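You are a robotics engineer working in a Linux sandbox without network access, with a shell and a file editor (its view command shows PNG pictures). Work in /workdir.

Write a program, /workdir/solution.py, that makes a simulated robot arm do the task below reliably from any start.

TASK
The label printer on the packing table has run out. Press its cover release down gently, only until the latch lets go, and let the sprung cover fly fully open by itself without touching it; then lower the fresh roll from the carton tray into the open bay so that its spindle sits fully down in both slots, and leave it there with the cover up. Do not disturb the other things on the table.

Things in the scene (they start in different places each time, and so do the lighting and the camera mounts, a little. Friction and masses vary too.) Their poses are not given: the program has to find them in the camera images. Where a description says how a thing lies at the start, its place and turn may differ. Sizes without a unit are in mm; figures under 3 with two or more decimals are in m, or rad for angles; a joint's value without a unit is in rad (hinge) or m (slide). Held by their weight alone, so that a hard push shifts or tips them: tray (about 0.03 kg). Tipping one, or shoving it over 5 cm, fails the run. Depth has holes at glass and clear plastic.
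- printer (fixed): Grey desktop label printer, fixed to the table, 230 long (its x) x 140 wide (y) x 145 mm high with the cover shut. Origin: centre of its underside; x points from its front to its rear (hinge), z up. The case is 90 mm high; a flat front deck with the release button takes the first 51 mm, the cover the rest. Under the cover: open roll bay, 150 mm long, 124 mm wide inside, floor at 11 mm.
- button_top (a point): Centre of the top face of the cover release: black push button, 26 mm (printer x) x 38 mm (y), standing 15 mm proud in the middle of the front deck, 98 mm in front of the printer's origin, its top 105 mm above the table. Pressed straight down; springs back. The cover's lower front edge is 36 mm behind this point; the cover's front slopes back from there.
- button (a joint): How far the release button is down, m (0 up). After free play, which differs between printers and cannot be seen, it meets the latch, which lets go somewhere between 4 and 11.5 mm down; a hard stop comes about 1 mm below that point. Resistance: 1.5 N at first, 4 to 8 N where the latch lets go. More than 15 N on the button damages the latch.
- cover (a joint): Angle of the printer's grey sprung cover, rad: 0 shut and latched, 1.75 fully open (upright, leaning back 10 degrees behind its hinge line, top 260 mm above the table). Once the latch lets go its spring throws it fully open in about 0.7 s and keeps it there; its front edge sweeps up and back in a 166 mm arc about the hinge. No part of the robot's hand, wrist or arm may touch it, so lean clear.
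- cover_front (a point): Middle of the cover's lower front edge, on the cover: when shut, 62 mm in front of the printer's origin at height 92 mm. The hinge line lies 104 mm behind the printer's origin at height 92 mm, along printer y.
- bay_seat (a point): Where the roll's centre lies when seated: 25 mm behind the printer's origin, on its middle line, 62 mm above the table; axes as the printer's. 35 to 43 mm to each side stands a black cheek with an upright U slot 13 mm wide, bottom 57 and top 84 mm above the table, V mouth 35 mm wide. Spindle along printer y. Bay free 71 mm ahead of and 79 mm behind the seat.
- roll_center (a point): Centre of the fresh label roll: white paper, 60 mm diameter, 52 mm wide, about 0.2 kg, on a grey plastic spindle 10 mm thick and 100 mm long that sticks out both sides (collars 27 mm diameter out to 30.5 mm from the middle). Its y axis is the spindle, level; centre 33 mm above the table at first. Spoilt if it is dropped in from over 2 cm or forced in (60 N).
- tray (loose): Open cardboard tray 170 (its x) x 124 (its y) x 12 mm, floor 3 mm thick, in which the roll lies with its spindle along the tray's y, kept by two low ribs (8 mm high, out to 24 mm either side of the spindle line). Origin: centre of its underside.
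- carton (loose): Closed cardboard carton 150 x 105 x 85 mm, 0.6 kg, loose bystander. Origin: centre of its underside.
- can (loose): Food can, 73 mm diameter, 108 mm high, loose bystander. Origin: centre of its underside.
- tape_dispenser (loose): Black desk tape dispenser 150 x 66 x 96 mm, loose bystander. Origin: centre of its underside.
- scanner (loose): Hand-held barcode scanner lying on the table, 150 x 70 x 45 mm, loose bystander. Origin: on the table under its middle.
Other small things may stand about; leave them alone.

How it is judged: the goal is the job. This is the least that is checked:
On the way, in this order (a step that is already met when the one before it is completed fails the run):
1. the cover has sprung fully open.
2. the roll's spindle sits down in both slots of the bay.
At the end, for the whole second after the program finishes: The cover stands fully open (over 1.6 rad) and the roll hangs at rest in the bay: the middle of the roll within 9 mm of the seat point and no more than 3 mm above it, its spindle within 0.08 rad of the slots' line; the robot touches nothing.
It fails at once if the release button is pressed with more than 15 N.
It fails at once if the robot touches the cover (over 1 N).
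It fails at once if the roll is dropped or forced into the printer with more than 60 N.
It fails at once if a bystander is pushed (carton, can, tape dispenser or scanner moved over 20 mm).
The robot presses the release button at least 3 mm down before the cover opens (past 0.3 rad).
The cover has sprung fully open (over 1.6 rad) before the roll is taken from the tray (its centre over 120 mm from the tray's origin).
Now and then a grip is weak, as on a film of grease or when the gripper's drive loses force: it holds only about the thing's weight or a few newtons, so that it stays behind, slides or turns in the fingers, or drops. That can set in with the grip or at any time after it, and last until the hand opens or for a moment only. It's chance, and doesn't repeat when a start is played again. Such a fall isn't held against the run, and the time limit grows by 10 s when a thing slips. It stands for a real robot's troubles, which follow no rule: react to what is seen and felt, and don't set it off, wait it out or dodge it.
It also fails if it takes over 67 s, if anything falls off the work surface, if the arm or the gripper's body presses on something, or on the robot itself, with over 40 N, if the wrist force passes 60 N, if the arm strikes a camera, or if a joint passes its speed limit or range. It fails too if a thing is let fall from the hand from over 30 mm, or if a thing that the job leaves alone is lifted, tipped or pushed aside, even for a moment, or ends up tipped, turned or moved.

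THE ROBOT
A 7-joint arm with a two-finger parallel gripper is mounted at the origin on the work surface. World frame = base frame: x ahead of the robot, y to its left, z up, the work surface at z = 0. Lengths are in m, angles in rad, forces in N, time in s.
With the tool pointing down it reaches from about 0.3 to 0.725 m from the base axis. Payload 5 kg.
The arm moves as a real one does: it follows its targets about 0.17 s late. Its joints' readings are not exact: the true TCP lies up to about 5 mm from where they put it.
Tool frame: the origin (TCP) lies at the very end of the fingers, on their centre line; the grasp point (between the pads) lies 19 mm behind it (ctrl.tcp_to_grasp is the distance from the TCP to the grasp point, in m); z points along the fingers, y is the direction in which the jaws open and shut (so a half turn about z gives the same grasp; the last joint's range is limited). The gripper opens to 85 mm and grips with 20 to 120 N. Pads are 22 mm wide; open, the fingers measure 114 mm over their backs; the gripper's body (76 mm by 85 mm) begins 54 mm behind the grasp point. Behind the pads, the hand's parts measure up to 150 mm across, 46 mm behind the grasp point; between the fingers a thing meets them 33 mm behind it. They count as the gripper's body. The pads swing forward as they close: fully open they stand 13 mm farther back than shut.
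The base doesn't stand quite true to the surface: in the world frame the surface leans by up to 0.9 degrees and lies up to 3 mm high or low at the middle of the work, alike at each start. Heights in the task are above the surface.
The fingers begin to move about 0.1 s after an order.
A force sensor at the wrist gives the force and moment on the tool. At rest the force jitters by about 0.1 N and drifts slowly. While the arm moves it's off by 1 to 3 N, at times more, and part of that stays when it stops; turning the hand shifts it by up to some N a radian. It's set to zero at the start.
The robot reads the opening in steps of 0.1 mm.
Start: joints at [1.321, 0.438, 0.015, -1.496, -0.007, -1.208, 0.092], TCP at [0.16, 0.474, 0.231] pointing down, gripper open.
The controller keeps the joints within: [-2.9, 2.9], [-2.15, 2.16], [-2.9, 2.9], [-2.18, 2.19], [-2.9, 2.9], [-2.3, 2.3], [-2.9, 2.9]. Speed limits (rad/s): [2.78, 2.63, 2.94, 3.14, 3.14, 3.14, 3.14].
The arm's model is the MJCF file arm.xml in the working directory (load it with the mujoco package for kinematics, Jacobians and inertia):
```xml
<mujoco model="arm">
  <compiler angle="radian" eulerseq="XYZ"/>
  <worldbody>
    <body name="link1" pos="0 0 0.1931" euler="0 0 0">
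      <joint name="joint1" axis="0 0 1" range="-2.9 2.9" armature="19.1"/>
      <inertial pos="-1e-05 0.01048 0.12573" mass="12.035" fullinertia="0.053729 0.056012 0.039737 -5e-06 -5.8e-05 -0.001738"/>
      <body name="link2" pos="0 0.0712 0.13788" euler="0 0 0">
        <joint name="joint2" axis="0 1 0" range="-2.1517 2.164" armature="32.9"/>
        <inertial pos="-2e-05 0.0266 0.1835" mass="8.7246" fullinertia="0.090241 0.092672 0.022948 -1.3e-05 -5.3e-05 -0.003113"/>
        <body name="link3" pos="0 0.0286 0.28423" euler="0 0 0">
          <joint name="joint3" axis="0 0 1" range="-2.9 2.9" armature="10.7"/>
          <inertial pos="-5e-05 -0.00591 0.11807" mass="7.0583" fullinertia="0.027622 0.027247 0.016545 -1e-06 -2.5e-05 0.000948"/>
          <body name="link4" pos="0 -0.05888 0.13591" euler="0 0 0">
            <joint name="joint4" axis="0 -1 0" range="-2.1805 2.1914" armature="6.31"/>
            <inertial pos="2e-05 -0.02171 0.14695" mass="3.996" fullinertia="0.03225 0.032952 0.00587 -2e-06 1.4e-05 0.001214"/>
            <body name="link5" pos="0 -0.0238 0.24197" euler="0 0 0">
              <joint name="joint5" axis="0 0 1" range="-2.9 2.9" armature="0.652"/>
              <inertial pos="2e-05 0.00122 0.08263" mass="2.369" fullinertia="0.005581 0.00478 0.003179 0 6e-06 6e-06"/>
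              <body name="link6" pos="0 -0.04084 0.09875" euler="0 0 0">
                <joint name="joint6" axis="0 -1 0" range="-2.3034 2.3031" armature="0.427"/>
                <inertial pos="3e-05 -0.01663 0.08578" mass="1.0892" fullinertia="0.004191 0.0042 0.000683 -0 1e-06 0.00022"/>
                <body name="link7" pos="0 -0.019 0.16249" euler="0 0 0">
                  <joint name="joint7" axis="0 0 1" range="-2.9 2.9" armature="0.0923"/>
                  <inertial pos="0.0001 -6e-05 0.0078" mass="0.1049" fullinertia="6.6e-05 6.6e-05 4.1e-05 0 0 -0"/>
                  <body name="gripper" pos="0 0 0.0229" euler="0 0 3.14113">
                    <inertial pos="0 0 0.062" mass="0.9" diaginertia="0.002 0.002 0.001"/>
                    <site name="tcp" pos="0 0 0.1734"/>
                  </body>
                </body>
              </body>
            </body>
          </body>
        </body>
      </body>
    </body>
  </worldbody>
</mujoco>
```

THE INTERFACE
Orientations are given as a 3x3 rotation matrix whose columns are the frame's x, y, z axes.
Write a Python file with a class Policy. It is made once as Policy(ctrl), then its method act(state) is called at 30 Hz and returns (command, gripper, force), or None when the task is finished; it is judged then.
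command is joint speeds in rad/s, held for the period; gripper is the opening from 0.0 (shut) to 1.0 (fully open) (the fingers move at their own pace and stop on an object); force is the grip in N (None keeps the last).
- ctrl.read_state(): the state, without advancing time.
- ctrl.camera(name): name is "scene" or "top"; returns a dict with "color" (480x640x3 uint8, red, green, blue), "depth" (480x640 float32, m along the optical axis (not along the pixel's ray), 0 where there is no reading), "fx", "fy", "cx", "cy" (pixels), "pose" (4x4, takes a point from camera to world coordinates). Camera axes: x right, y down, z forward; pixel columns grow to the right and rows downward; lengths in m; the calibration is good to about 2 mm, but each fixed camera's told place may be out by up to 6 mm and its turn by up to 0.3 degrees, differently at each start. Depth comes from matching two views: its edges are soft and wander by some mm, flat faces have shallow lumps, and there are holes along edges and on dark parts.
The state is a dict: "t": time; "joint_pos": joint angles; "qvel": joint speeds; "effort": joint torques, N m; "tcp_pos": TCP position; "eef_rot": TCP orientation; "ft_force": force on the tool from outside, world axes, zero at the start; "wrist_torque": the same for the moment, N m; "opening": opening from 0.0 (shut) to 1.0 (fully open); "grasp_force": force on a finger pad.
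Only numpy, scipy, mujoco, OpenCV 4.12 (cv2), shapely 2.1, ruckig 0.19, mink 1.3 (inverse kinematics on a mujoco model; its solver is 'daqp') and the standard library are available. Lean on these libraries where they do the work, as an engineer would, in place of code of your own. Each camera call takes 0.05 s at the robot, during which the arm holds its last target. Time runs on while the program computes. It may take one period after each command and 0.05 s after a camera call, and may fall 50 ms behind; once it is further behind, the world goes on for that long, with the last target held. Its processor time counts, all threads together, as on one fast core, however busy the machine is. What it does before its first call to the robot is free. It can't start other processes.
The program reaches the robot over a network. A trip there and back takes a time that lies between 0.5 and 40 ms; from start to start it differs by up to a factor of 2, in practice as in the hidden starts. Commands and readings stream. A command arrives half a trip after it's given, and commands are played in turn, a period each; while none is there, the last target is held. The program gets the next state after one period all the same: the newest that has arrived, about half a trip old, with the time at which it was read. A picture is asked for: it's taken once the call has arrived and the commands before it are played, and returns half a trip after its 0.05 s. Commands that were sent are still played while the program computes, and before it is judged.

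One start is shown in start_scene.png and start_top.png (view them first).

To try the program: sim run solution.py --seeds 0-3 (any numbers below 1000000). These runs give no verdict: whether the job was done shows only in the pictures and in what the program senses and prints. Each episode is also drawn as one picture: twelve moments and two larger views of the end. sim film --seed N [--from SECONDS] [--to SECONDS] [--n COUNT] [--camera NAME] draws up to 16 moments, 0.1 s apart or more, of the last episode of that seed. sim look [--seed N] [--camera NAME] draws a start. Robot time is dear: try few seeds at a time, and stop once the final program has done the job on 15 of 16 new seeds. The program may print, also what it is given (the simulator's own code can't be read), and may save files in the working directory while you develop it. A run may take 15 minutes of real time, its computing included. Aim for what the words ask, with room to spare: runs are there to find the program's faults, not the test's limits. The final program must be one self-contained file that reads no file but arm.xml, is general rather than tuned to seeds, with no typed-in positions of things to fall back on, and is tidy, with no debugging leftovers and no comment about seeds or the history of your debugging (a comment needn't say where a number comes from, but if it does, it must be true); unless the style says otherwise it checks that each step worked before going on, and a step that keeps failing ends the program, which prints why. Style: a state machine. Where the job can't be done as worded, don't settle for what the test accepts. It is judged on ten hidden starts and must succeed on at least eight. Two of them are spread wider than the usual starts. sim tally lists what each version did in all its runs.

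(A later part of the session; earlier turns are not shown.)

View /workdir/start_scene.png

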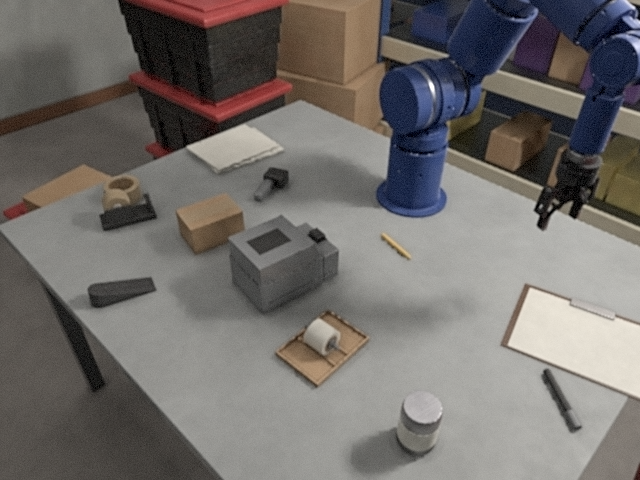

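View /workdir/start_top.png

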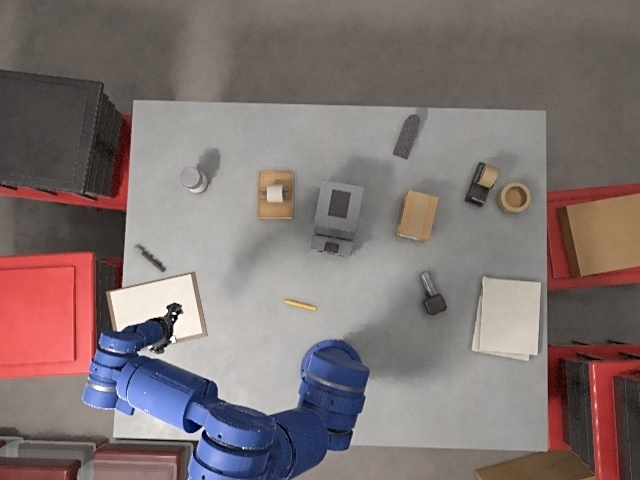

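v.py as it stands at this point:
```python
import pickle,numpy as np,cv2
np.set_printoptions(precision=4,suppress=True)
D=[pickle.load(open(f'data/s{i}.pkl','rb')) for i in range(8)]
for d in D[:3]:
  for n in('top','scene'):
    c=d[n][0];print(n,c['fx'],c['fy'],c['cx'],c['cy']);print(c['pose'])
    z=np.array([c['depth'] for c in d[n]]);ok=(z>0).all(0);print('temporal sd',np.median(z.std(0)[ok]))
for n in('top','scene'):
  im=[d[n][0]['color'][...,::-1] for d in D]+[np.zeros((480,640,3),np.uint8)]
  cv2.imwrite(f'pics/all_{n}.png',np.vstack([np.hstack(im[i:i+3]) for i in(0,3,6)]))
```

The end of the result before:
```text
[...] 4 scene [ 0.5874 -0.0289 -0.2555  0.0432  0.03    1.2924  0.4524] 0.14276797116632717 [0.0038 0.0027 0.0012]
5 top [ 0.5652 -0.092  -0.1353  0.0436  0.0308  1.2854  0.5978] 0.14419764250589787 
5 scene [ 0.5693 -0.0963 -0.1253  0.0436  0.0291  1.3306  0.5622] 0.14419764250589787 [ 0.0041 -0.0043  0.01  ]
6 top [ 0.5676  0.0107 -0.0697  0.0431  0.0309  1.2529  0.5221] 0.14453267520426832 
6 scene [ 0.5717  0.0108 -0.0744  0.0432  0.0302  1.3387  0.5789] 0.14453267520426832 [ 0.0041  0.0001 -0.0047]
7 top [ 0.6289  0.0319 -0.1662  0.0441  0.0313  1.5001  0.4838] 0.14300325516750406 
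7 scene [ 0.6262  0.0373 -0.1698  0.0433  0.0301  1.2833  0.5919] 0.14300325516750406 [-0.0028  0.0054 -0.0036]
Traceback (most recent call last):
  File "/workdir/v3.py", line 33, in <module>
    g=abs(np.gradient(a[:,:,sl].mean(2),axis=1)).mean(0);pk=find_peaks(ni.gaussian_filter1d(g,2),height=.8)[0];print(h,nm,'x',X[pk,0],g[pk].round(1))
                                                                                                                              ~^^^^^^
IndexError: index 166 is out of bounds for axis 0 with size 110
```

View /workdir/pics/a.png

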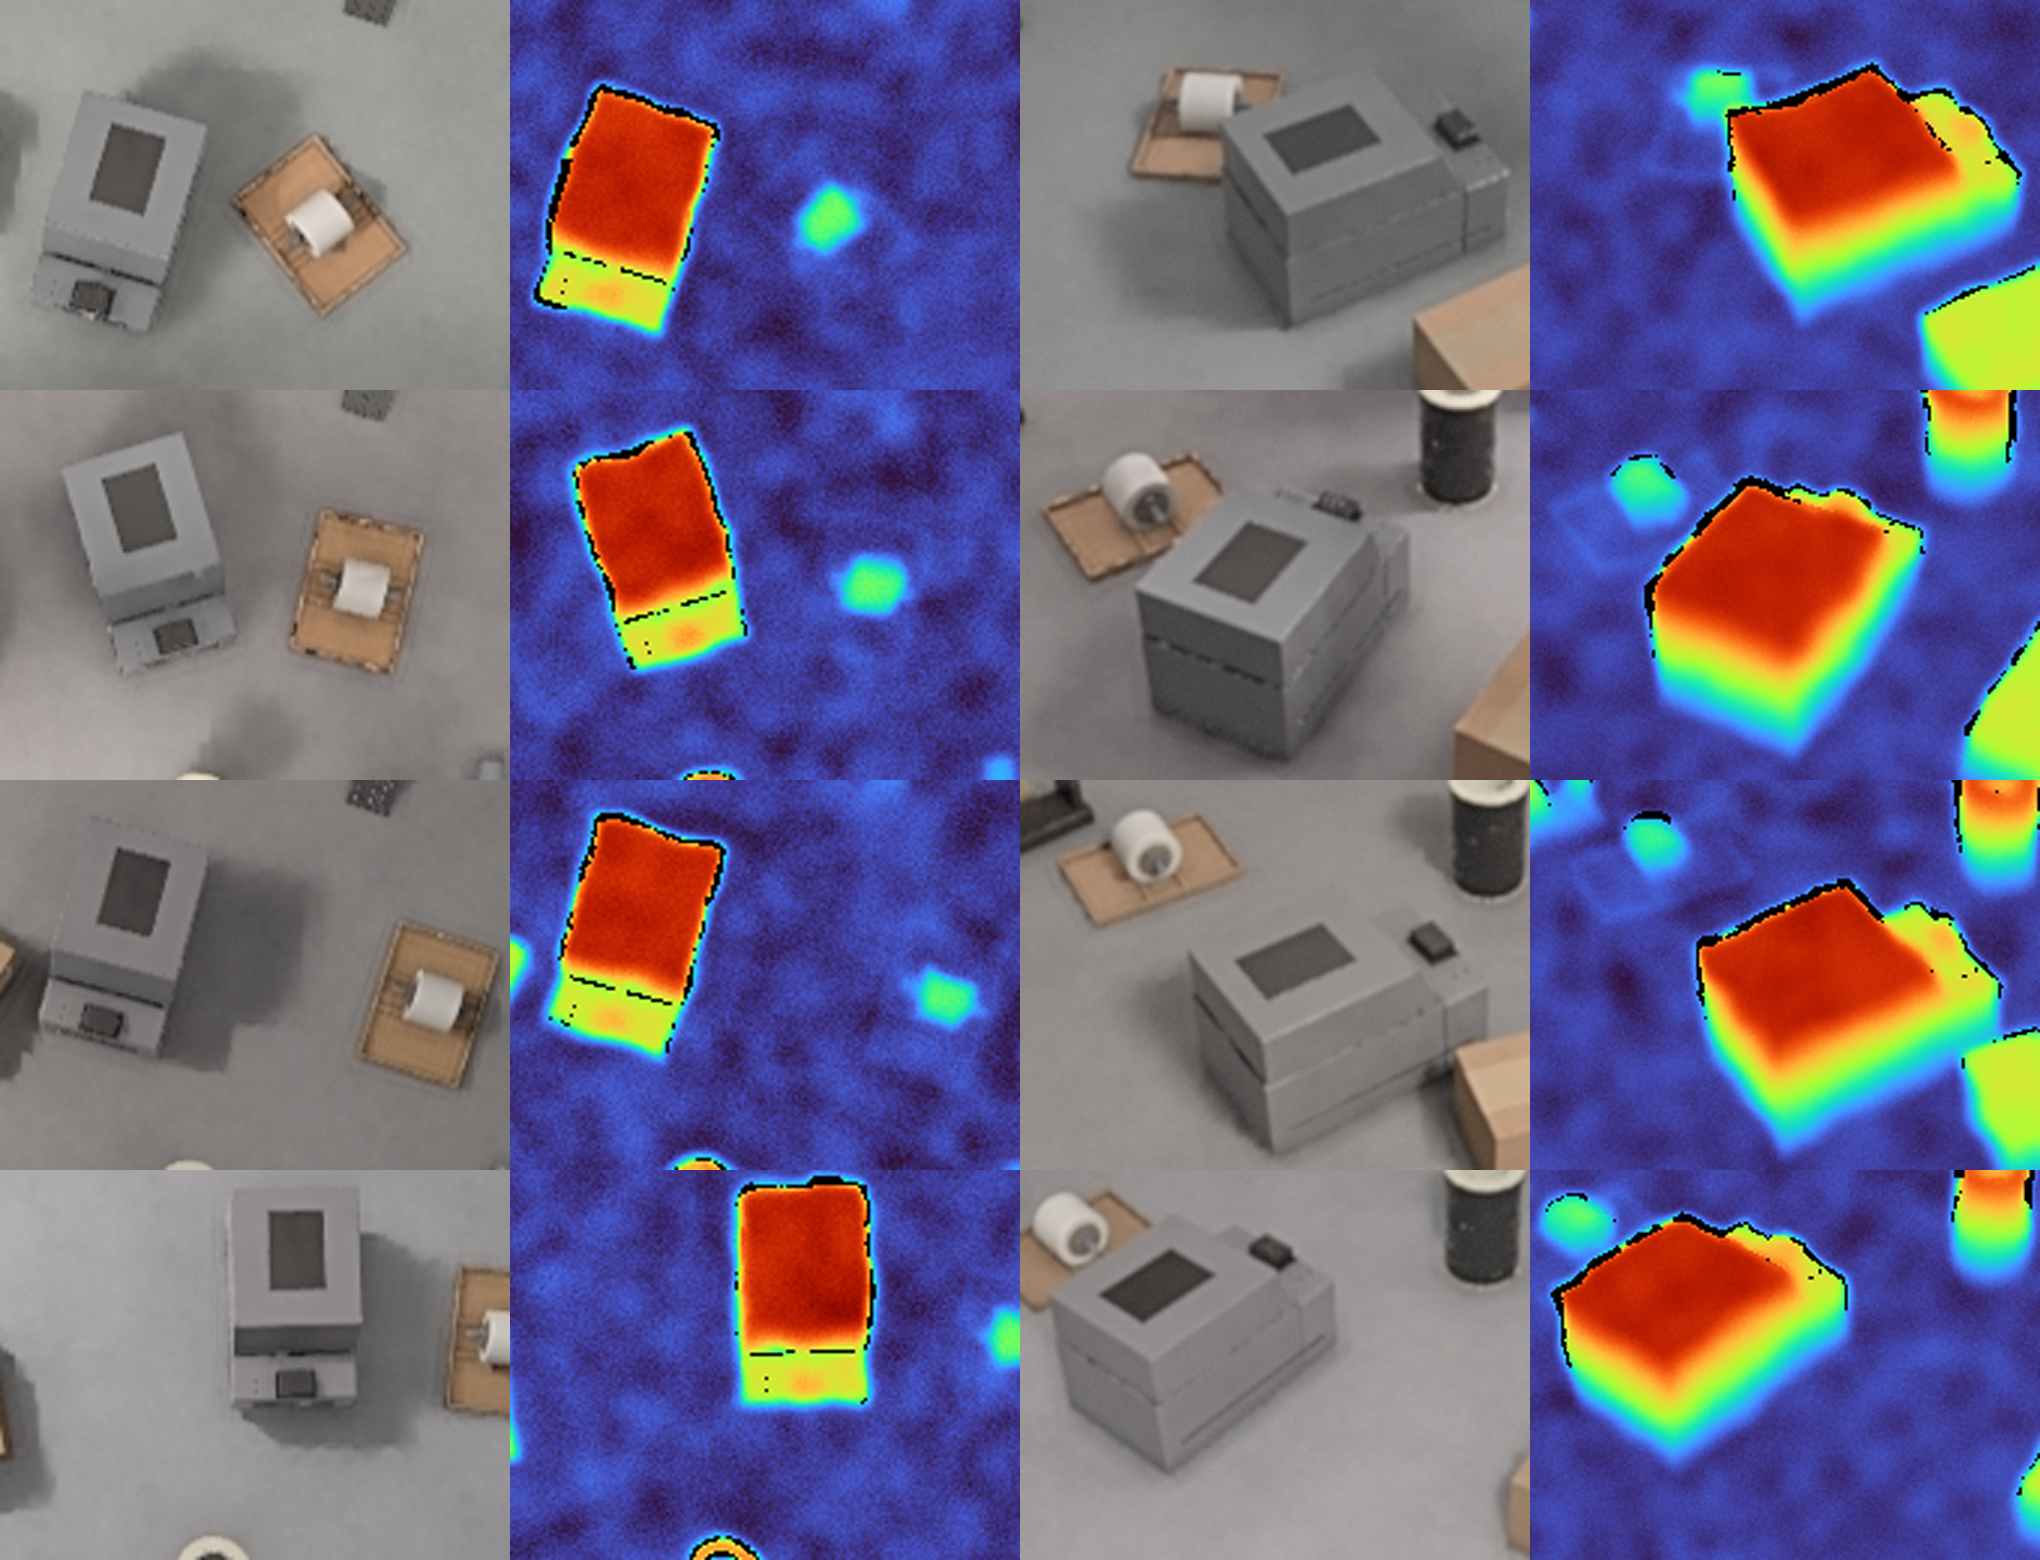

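```bash
cd /workdir; sed -i 's/^out=\[\]/out=[];X,Y=np.mgrid[.11:-.17:-.0004,.1:-.1:-.0004]/' v3.py; python3 v3.py | tail -12
```

View /workdir/pics/a.png

```text
0.145 cover y [ 0.0696  0.0304 -0.0308 -0.0688] [1.9 5.8 6.2 3.6]
0.145 deck y [ 0.0644  0.0252  0.02   -0.0188 -0.0244 -0.0624 -0.0688] [2.  1.8 2.8 1.8 2.6 1.3 1.8]
0.105 mid x [ 0.078   0.0532 -0.036  -0.0756 -0.1044 -0.1104 -0.1244 -0.1516 -0.1564
 -0.1664] [1.6 3.9 4.2 2.4 2.2 2.9 2.5 1.1 3.  1.9]
0.105 side x [ 0.0788 -0.0756 -0.1044 -0.1104 -0.1576 -0.1668] [1.4 2.  3.5 4.2 1.6 1. ]
0.105 cover y [ 0.0712  0.0328 -0.0304 -0.0328 -0.0692 -0.0732] [1.7 3.1 3.1 3.1 2.  2.2]
0.105 deck y [ 0.0684  0.0228 -0.0172 -0.0228 -0.0288 -0.0668] [2.5 5.6 1.7 4.5 0.8 2.9]
0.09 mid x [ 0.0816  0.0568 -0.0332 -0.0728 -0.1024 -0.1084 -0.1224 -0.1496 -0.1548
 -0.1652] [1.5 3.7 4.  2.4 2.2 2.8 2.6 1.  3.2 1.9]
0.09 side x [ 0.0824 -0.0732 -0.1024 -0.1088 -0.1564 -0.1656] [1.3 2.  3.5 4.2 1.6 0.9]
0.09 cover y [ 0.072   0.0348 -0.0292 -0.0348 -0.0684 -0.0748] [1.7 2.5 2.6 2.5 1.9 2. ]
0.09 deck y [ 0.0696  0.0232  0.0184 -0.0176 -0.0228 -0.0296 -0.0672] [2.2 6.  1.6 1.6 4.9 0.9 3. ]
```

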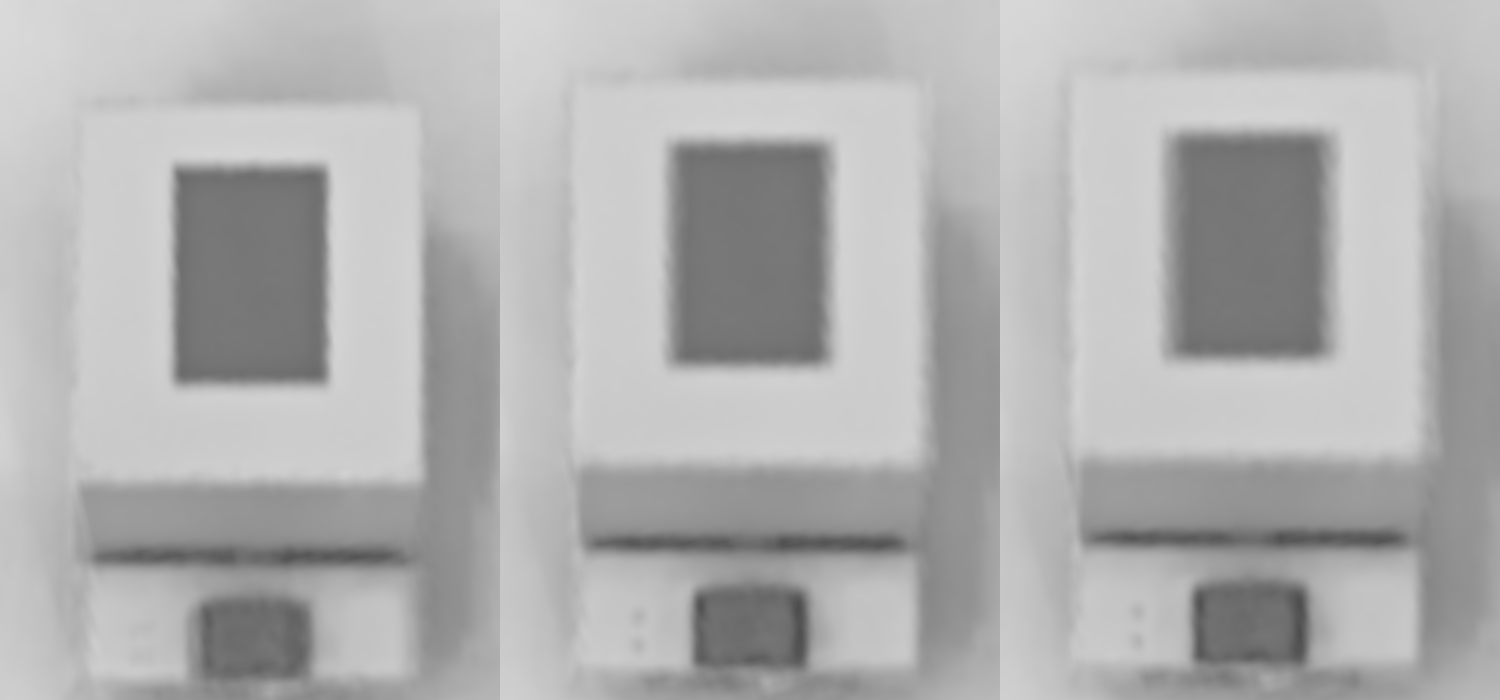

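```bash
cd /workdir; cat > p1.py <<'E'
"""Open a label printer's sprung cover and load a fresh roll into its bay.

Things are found roughly in the depth images and then exactly by fitting their outlines to
the colour images. The button is pressed and the roll is seated by feel. All positions are
in the table frame: the world frame levelled so that the work surface is z = 0.
"""
from collections import deque
from dataclasses import dataclass

import cv2
import mink
import mujoco
import numpy as np
import ruckig
from scipy import ndimage, optimize
from scipy.spatial.transform import Rotation

DT = 1 / 30
UP = np.array([0.0, 0.0, 1.0])
REACH = (0.28, 0.78)                    # distances from the base axis that are searched
WORK_MIDDLE = np.array([np.mean(REACH), 0.0, 0.0])


def box(x0, x1, half_width, *heights):
    return np.array([(x, y, z) for x in (x0, x1) for y in (-half_width, half_width)
                     for z in heights])


def cylinder(radius, *ys):
    angles = np.linspace(0, 2 * np.pi, 20, endpoint=False)
    return np.array([(radius * np.cos(a), y, radius * np.sin(a)) for y in ys for a in angles])


# The printer in its own frame. Cover top, window and button rim were measured in pictures.
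BUTTON = np.array([-0.098, 0.0, 0.105])
SEAT = np.array([0.025, 0.0, 0.062])
COVER_HEIGHT = 0.145
COVER_TOP = box(-0.042, 0.111, 0.0695, COVER_HEIGHT)
WINDOW = box(-0.0015, 0.0855, 0.0303, COVER_HEIGHT)
BUTTON_WITH_RIM = np.vstack([box(-0.111, -0.085, 0.019, 0.105), box(-0.114, -0.082, 0.023, 0.091)])

# The roll in its own frame.
ROLL_RADIUS = 0.030
ROLL_IN_TRAY = 0.033
PAPER = cylinder(ROLL_RADIUS, -0.026, 0.026)
COLLAR = cylinder(0.0135, 0.026, 0.0305)
STUB = cylinder(0.005, 0.0305, 0.050)


@dataclass
class Pose:
    """Place and heading of a thing; tilt is a turn about its own x axis."""
    pos: np.ndarray
    yaw: float
    tilt: float = 0.0

    def __post_init__(self):
        c, s, ct, st = np.cos(self.yaw), np.sin(self.yaw), np.cos(self.tilt), np.sin(self.tilt)
        self.rot = np.array([[c, -s * ct, s * st], [s, c * ct, -c * st], [0.0, st, ct]])

    def to_table(self, points):
        return np.asarray(points) @ self.rot.T + self.pos

    def to_local(self, points):
        return (np.asarray(points) - self.pos) @ self.rot


def wrap_half_turn(angle):
    return (angle + np.pi / 2) % np.pi - np.pi / 2


# ---------------------------------------------------------------- seeing

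def levelling(plane):
    """World-to-table transform for a surface (x slope, y slope, height at WORK_MIDDLE)."""
    matrix = np.eye(4)
    matrix[:3, :3] = Rotation.from_rotvec([-plane[1], plane[0], 0.0]).as_matrix()
    matrix[:3, 3] = WORK_MIDDLE - matrix[:3, :3] @ (WORK_MIDDLE + plane[2] * UP)
    return matrix


def in_reach(points):
    radius = np.hypot(points[..., 0], points[..., 1])
    return (radius > REACH[0]) & (radius < REACH[1]) & (points[..., 0] > 0)


class View:
    """The mean of some pictures from one camera."""

    def __init__(self, frames, correction):
        first = frames[0]
        self.focal = np.array([first["fx"], first["fy"]])
        self.centre = np.array([first["cx"], first["cy"]])
        self.told_pose = first["pose"]
        count = sum((f["depth"] > 0).astype(np.float32) for f in frames)
        self.depth = sum(f["depth"] for f in frames) / np.where(count > 0, count, np.nan)
        red, green, blue = cv2.split(sum(f["color"].astype(np.float32) for f in frames))
        least = np.minimum(np.minimum(red, green), blue)
        self.saturation = 1 - least / (np.maximum(np.maximum(red, green), blue) + 1)
        self.whiteness = least / len(frames)
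        self.correct(correction)

    def correct(self, correction):
        """Put the camera and its points into the frame that `correction` leads to."""
        pose = correction @ self.told_pose
        self.rot, self.eye = pose[:3, :3], pose[:3, 3]
        rows, cols = self.depth.shape
        x = ((np.arange(cols) - self.centre[0]) / self.focal[0]).astype(np.float32)
        y = ((np.arange(rows) - self.centre[1]) / self.focal[1]).astype(np.float32)
        rays = cv2.merge([self.depth * x, self.depth * y[:, None], self.depth])
        self.points = cv2.transform(rays, pose[:3])
        self.height = self.points[..., 2]

    def project(self, points):
        local = (points - self.eye) @ self.rot
        return local[..., :2] / local[..., 2:] * self.focal + self.centre

    def at_height(self, pixel, height):
        ray = self.rot @ np.append((pixel - self.centre) / self.focal, 1.0)
        return self.eye + ray * (height - self.eye[2]) / ray[2]

    def surface(self):
        points = self.points[in_reach(self.points) & (np.abs(self.height) < 0.035)][::5]
        terms = np.c_[points[:, :2] - WORK_MIDDLE[:2], np.ones(len(points))]
        plane = np.array([0.0, 0.0, np.median(points[:, 2])])
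        for limit in (0.012, 0.007, 0.005, 0.005):
            near = np.abs(points[:, 2] - terms @ plane) < limit
            plane = np.linalg.lstsq(terms[near], points[near, 2], rcond=None)[0]
        return plane

    def contrast(self, corners, gap, samples=64):
        """Inside minus outside whiteness, within +-1, round the outline of a convex part."""
        hull = cv2.convexHull(self.project(corners).astype(np.float32))[:, 0].astype(float)
        sides = np.roll(hull, -1, axis=0) - hull
        lengths = np.hypot(sides[:, 0], sides[:, 1]) + 1e-9
        ends = np.cumsum(lengths)
        along = (np.arange(samples) + 0.5) * ends[-1] / samples
        side = np.searchsorted(ends, along)
        tangent = sides[side] / lengths[side, None]
        spots = hull[side] + tangent * (along - ends[side] + lengths[side])[:, None]
        inward = gap * tangent[:, ::-1] * (-1, 1)
        pixels = np.concatenate([spots + inward, spots - inward])
        values = ndimage.map_coordinates(self.whiteness, pixels.T[::-1], order=1, mode="nearest")
        step = values[:samples] - values[samples:]
        return step / (np.abs(step) + 50.0)


def maximise(score, start, steps):
    """Climb from `start`; returns the best parameters and their score."""
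    start, steps = np.asarray(start, float), np.asarray(steps, float)
    simplex = np.vstack([np.zeros(len(start)), np.eye(len(start))])
    found = optimize.minimize(lambda u: -score(start + u * steps), simplex[0], method="Nelder-Mead",
                              options=dict(initial_simplex=simplex, xatol=0.08, fatol=1.0))
    return start + found.x * steps, -found.fun


def fit_outline(score, pose_of, starts, steps):
    """Fit with soft edges from each start, then sharply from the best; returns pose, score."""
    rough = [maximise(lambda p: score(pose_of(p), 1.6), start, steps) for start in starts]
    start = max(rough, key=lambda fit: fit[1])[0]
    best, value = maximise(lambda p: score(pose_of(p), 0.7), start, np.divide(steps, 2))
    return pose_of(best), value


def printer_score(view, pose, gap):
    return (np.abs(view.contrast(pose.to_table(COVER_TOP), gap, 160)).mean()
            - view.contrast(pose.to_table(WINDOW), gap, 100).mean()
            - 0.5 * view.contrast(pose.to_table(BUTTON_WITH_RIM), gap).mean())


def fit_printer(view, guesses):
    return fit_outline(lambda pose, gap: printer_score(view, pose, gap),
                       lambda p: Pose(np.array([p[0], p[1], 0.0]), p[2]),
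                       [(*guess.pos[:2], guess.yaw) for guess in guesses], (0.004, 0.004, 0.03))


def find_printer(top, scene):
    """The shut printer's pose as each of the two cameras has it, or None."""
    level = (np.abs(top.height - COVER_HEIGHT) < 0.012) & (top.saturation < 0.3)
    labels, _ = ndimage.label(ndimage.binary_opening(level, iterations=2))
    guesses = []
    for label in np.unique(labels[in_reach(top.points) & (labels > 0)]):
        middle, size, degrees = cv2.minAreaRect(top.points[labels == label][:, :2].copy())
        if 0.10 < min(size) and max(size) < 0.20:
            for yaw in np.radians(degrees) + np.pi / 2 * np.arange(-2, 2):
                centred = Pose(np.array([*middle, COVER_HEIGHT]), yaw)
                guesses.append(Pose(centred.to_table(-COVER_TOP.mean(axis=0)), yaw))
    if not guesses:
        return None
    from_top, score = fit_printer(top, guesses)
    shifts = np.linspace(-0.02, 0.02, 9)
    nearby = [Pose(from_top.pos + (x, y, 0.0), from_top.yaw) for x in shifts for y in shifts]
    guess = max(nearby, key=lambda pose: printer_score(scene, pose, 2.0))
    from_scene, scene_score = fit_printer(scene, [guess])
    return (from_top, from_scene) if min(score, scene_score) > 0.3 else None


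def roll_score(view, pose, gap):
    towards = pose.to_local(view.eye)
    facing = towards[1] / np.linalg.norm(towards)
    near = np.array([1.0, np.copysign(1.0, facing), 1.0])
    score = (view.contrast(pose.to_table(PAPER), gap).mean()
             - 0.35 * view.contrast(pose.to_table(COLLAR * near), gap, 32).mean()
             - 0.15 * view.contrast(pose.to_table(STUB * near), gap, 32).mean())
    return score


def white_lumps(top, lowest, highest):
    """Middle pixel and top height of each white patch of about the roll's size."""
    raised = (in_reach(top.points) & (top.height > lowest) & (top.height < highest)
              & (top.saturation < 0.2))
    table = np.median(top.whiteness[in_reach(top.points) & (np.abs(top.height) < 0.005)])
    labels, _ = ndimage.label(ndimage.binary_opening(raised & (top.whiteness > table), iterations=2))
    lumps = []
    for rows, cols in ndimage.value_indices(labels, ignore_value=0).values():
        area = np.sum(top.depth[rows, cols] ** 2) / np.prod(top.focal)
        if 0.0008 < area < 0.005:
            lumps.append((np.array([cols.mean(), rows.mean()]),
                          np.percentile(top.height[rows, cols], 90)))
    return lumps


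def fit_lying_roll(views, centre):
    def score(pose, gap):
        return np.mean([roll_score(view, pose, gap) for view in views])

    def pose_of(p):
        return Pose(np.array([p[0], p[1], centre[2]]), p[2])

    yaw = max(np.radians(np.arange(0, 180, 10)), key=lambda a: score(Pose(centre, a), 2.0))
    return fit_outline(score, pose_of, [(*centre[:2], yaw + turn) for turn in (0, np.pi / 2)],
                       (0.003, 0.003, 0.12))
E
cat > t1.py <<'E'
from p1 import *
import pickle,time
np.set_printoptions(precision=4,suppress=True)
def crop(v,fr,parts,c,r=32,S=8):
    u=v.project(c).round().astype(int);im=np.mean([f['color'] for f in fr],0)[u[1]-r:u[1]+r,u[0]-r:u[0]+r,::-1].astype('u1')
    im=cv2.resize(im,None,fx=S,fy=S,interpolation=cv2.INTER_CUBIC)
    for p in parts: cv2.polylines(im,[cv2.convexHull(((v.project(p)-u+r+.5)*S).astype('i4'))],True,(0,0,255))
    return im
if __name__=='__main__':
  ims=[]
  for i in range(8):
    d=pickle.load(open(f'data/s{i}.pkl','rb'));t=time.process_time()
    V=[View(d[n],np.eye(4)) for n in('top','scene')];L=[levelling(v.surface()) for v in V]
    for v,l in zip(V,L):v.correct(l)
    ps=find_printer(*V);mean=np.mean([p.pos for p in ps],0)
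    for v,l,p in zip(V,L,ps): l[:3,3]+=mean-p.pos;v.correct(l)
    print(i,mean,ps[1].pos-ps[0].pos,np.array([ps[0].yaw,ps[1].yaw-ps[0].yaw]),[printer_score(v,Pose(mean,p.yaw),.7).round(2) for v,p in zip(V,ps)],time.process_time()-t)
    for px,h in white_lumps(V[0],.035,.08):
        c=V[0].at_height(px,.04);c[2]=.033
        r,s=fit_lying_roll(V,c);tt=time.process_time()-t;r1,s1=fit_lying_roll(V[:1],c);r2,s2=fit_lying_roll(V[1:],c)
        m=(V[0].saturation>.25)&(np.linalg.norm(V[0].points-c,axis=2)<.115)&(V[0].height<.03)
        q=np.array([V[0].at_height(np.array([b,a]),.01) for a,b in zip(*np.nonzero(m))]);rc=cv2.minAreaRect(q[:,:2].astype('f4'))
        print('   ',round(h,3),r.pos,(r1.pos-r.pos)[:2],(r2.pos-r.pos)[:2],np.degrees(wrap_half_turn(np.array([r.yaw,r1.yaw,r2.yaw]))).round(1),np.array([s,s1,s2]),'tray',rc[0]-r.pos[:2],round((rc[2]+45)%90-45,1),round(tt,2))
        ims+=[crop(v,d[n],[r.to_table(x) for x in(PAPER,COLLAR,STUB,-STUB)],r.pos,r=28) for v,n in zip(V,('top','scene'))]
  cv2.imwrite('pics/a.png',np.vstack([np.hstack(ims[i:i+4]) for i in range(0,len(ims)-3,4)]))
E
OMP_NUM_THREADS=1 python3 t1.py
```

View /workdir/pics/a.png

```text
0 [0.5145 0.067  0.    ] [-0.0133 -0.0032  0.    ] [-0.295  -0.0009] [np.float32(0.99), np.float32(0.76)] 0.15295926800000004
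    0.064 [ 0.5114 -0.1646  0.033 ] [0.0006 0.0012] [ 0.0011 -0.0032] [36.9 38.7 44.7] [0.4936 0.5737 0.4571] tray [0.0018 0.0006] 37.5 0.22
1 [0.5808 0.0432 0.    ] [ 0.0079 -0.0073  0.    ] [ 0.2713 -0.0004] [np.float32(1.09), np.float32(0.81)] 0.12589753699999995
    0.063 [ 0.547  -0.2048  0.033 ] [0.0004 0.    ] [-0.0011 -0.0008] [-21.5 -16.9 -23.3] [0.4434 0.6204 0.2919] tray [0.     0.0035] -15.0 0.2
2 [0.5868 0.0719 0.    ] [-0.0083  0.0087  0.    ] [-0.2481  0.0011] [np.float32(0.91), np.float32(0.76)] 0.10241298900000007
    0.061 [ 0.5286 -0.2927  0.033 ] [ 0.0004 -0.    ] [0.0002 0.0011] [-20.3 -16.7 -24.2] [0.4861 0.5128 0.4755] tray [-0.0012  0.0005] -17.3 0.17
3 [ 0.6035 -0.098   0.    ] [-0.002  0.003  0.   ] [ 0.0451 -0.0017] [np.float32(1.04), np.float32(0.83)] 0.1218860719999999
    0.065 [ 0.5727 -0.3548  0.033 ] [-0.0003  0.0006] [ 0.0006 -0.0024] [ -0.8  -1.  -11.4] [0.4958 0.5832 0.4785] tray [-0.0017 -0.0005] -4.7 0.21
4 [ 0.5443 -0.0187  0.    ] [0.0037 0.0034 0.    ] [-0.2584  0.008 ] [np.float32(0.93), np.float32(0.79)] 0.11561350900000011
    0.061 [ 0.6149 -0.2742  0.033 ] [-0.0003  0.0007] [-0.0007 -0.0039] [-22.2 -21.4 -22.2] [0.4258 0.6364 0.2572] tray [ 0.0002 -0.0023] -16.5 0.19
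5 [ 0.5265 -0.0869  0.    ] [ 0.0035 -0.0028  0.    ] [-0.1325  0.0072] [np.float32(0.95), np.float32(0.81)] 0.10773653199999966
    0.063 [0.4245 0.3527 0.033 ] [0.0021 0.0002] [-0.0014 -0.0017] [-23.2 -10.1 -21. ] [0.3885 0.4248 0.4071] tray [ 0.0025 -0.0082] -17.6 0.18
6 [0.5279 0.0146 0.    ] [0.0045 0.0018 0.    ] [-0.0731 -0.0027] [np.float32(0.83), np.float32(0.82)] 0.11442225600000011
    0.062 [0.5743 0.3963 0.033 ] [-0.0039  0.0058] [0.     0.0003] [ -8.8 -88.3  -9.6] [0.366  0.3513 0.3026] tray [ 0.0023 -0.0061] -2.3 0.19
7 [0.5876 0.0428 0.    ] [-0.0045  0.0063  0.    ] [-0.1606 -0.0127] [np.float32(0.9), np.float32(0.78)] 0.11788299999999996
    0.062 [ 0.4741 -0.314   0.033 ] [ 0.0009 -0.0003] [-0.0002 -0.0009] [-12.5 -11.4 -23.2] [0.5153 0.6021 0.4597] tray [-0.0018  0.0012] -15.5 0.19
```

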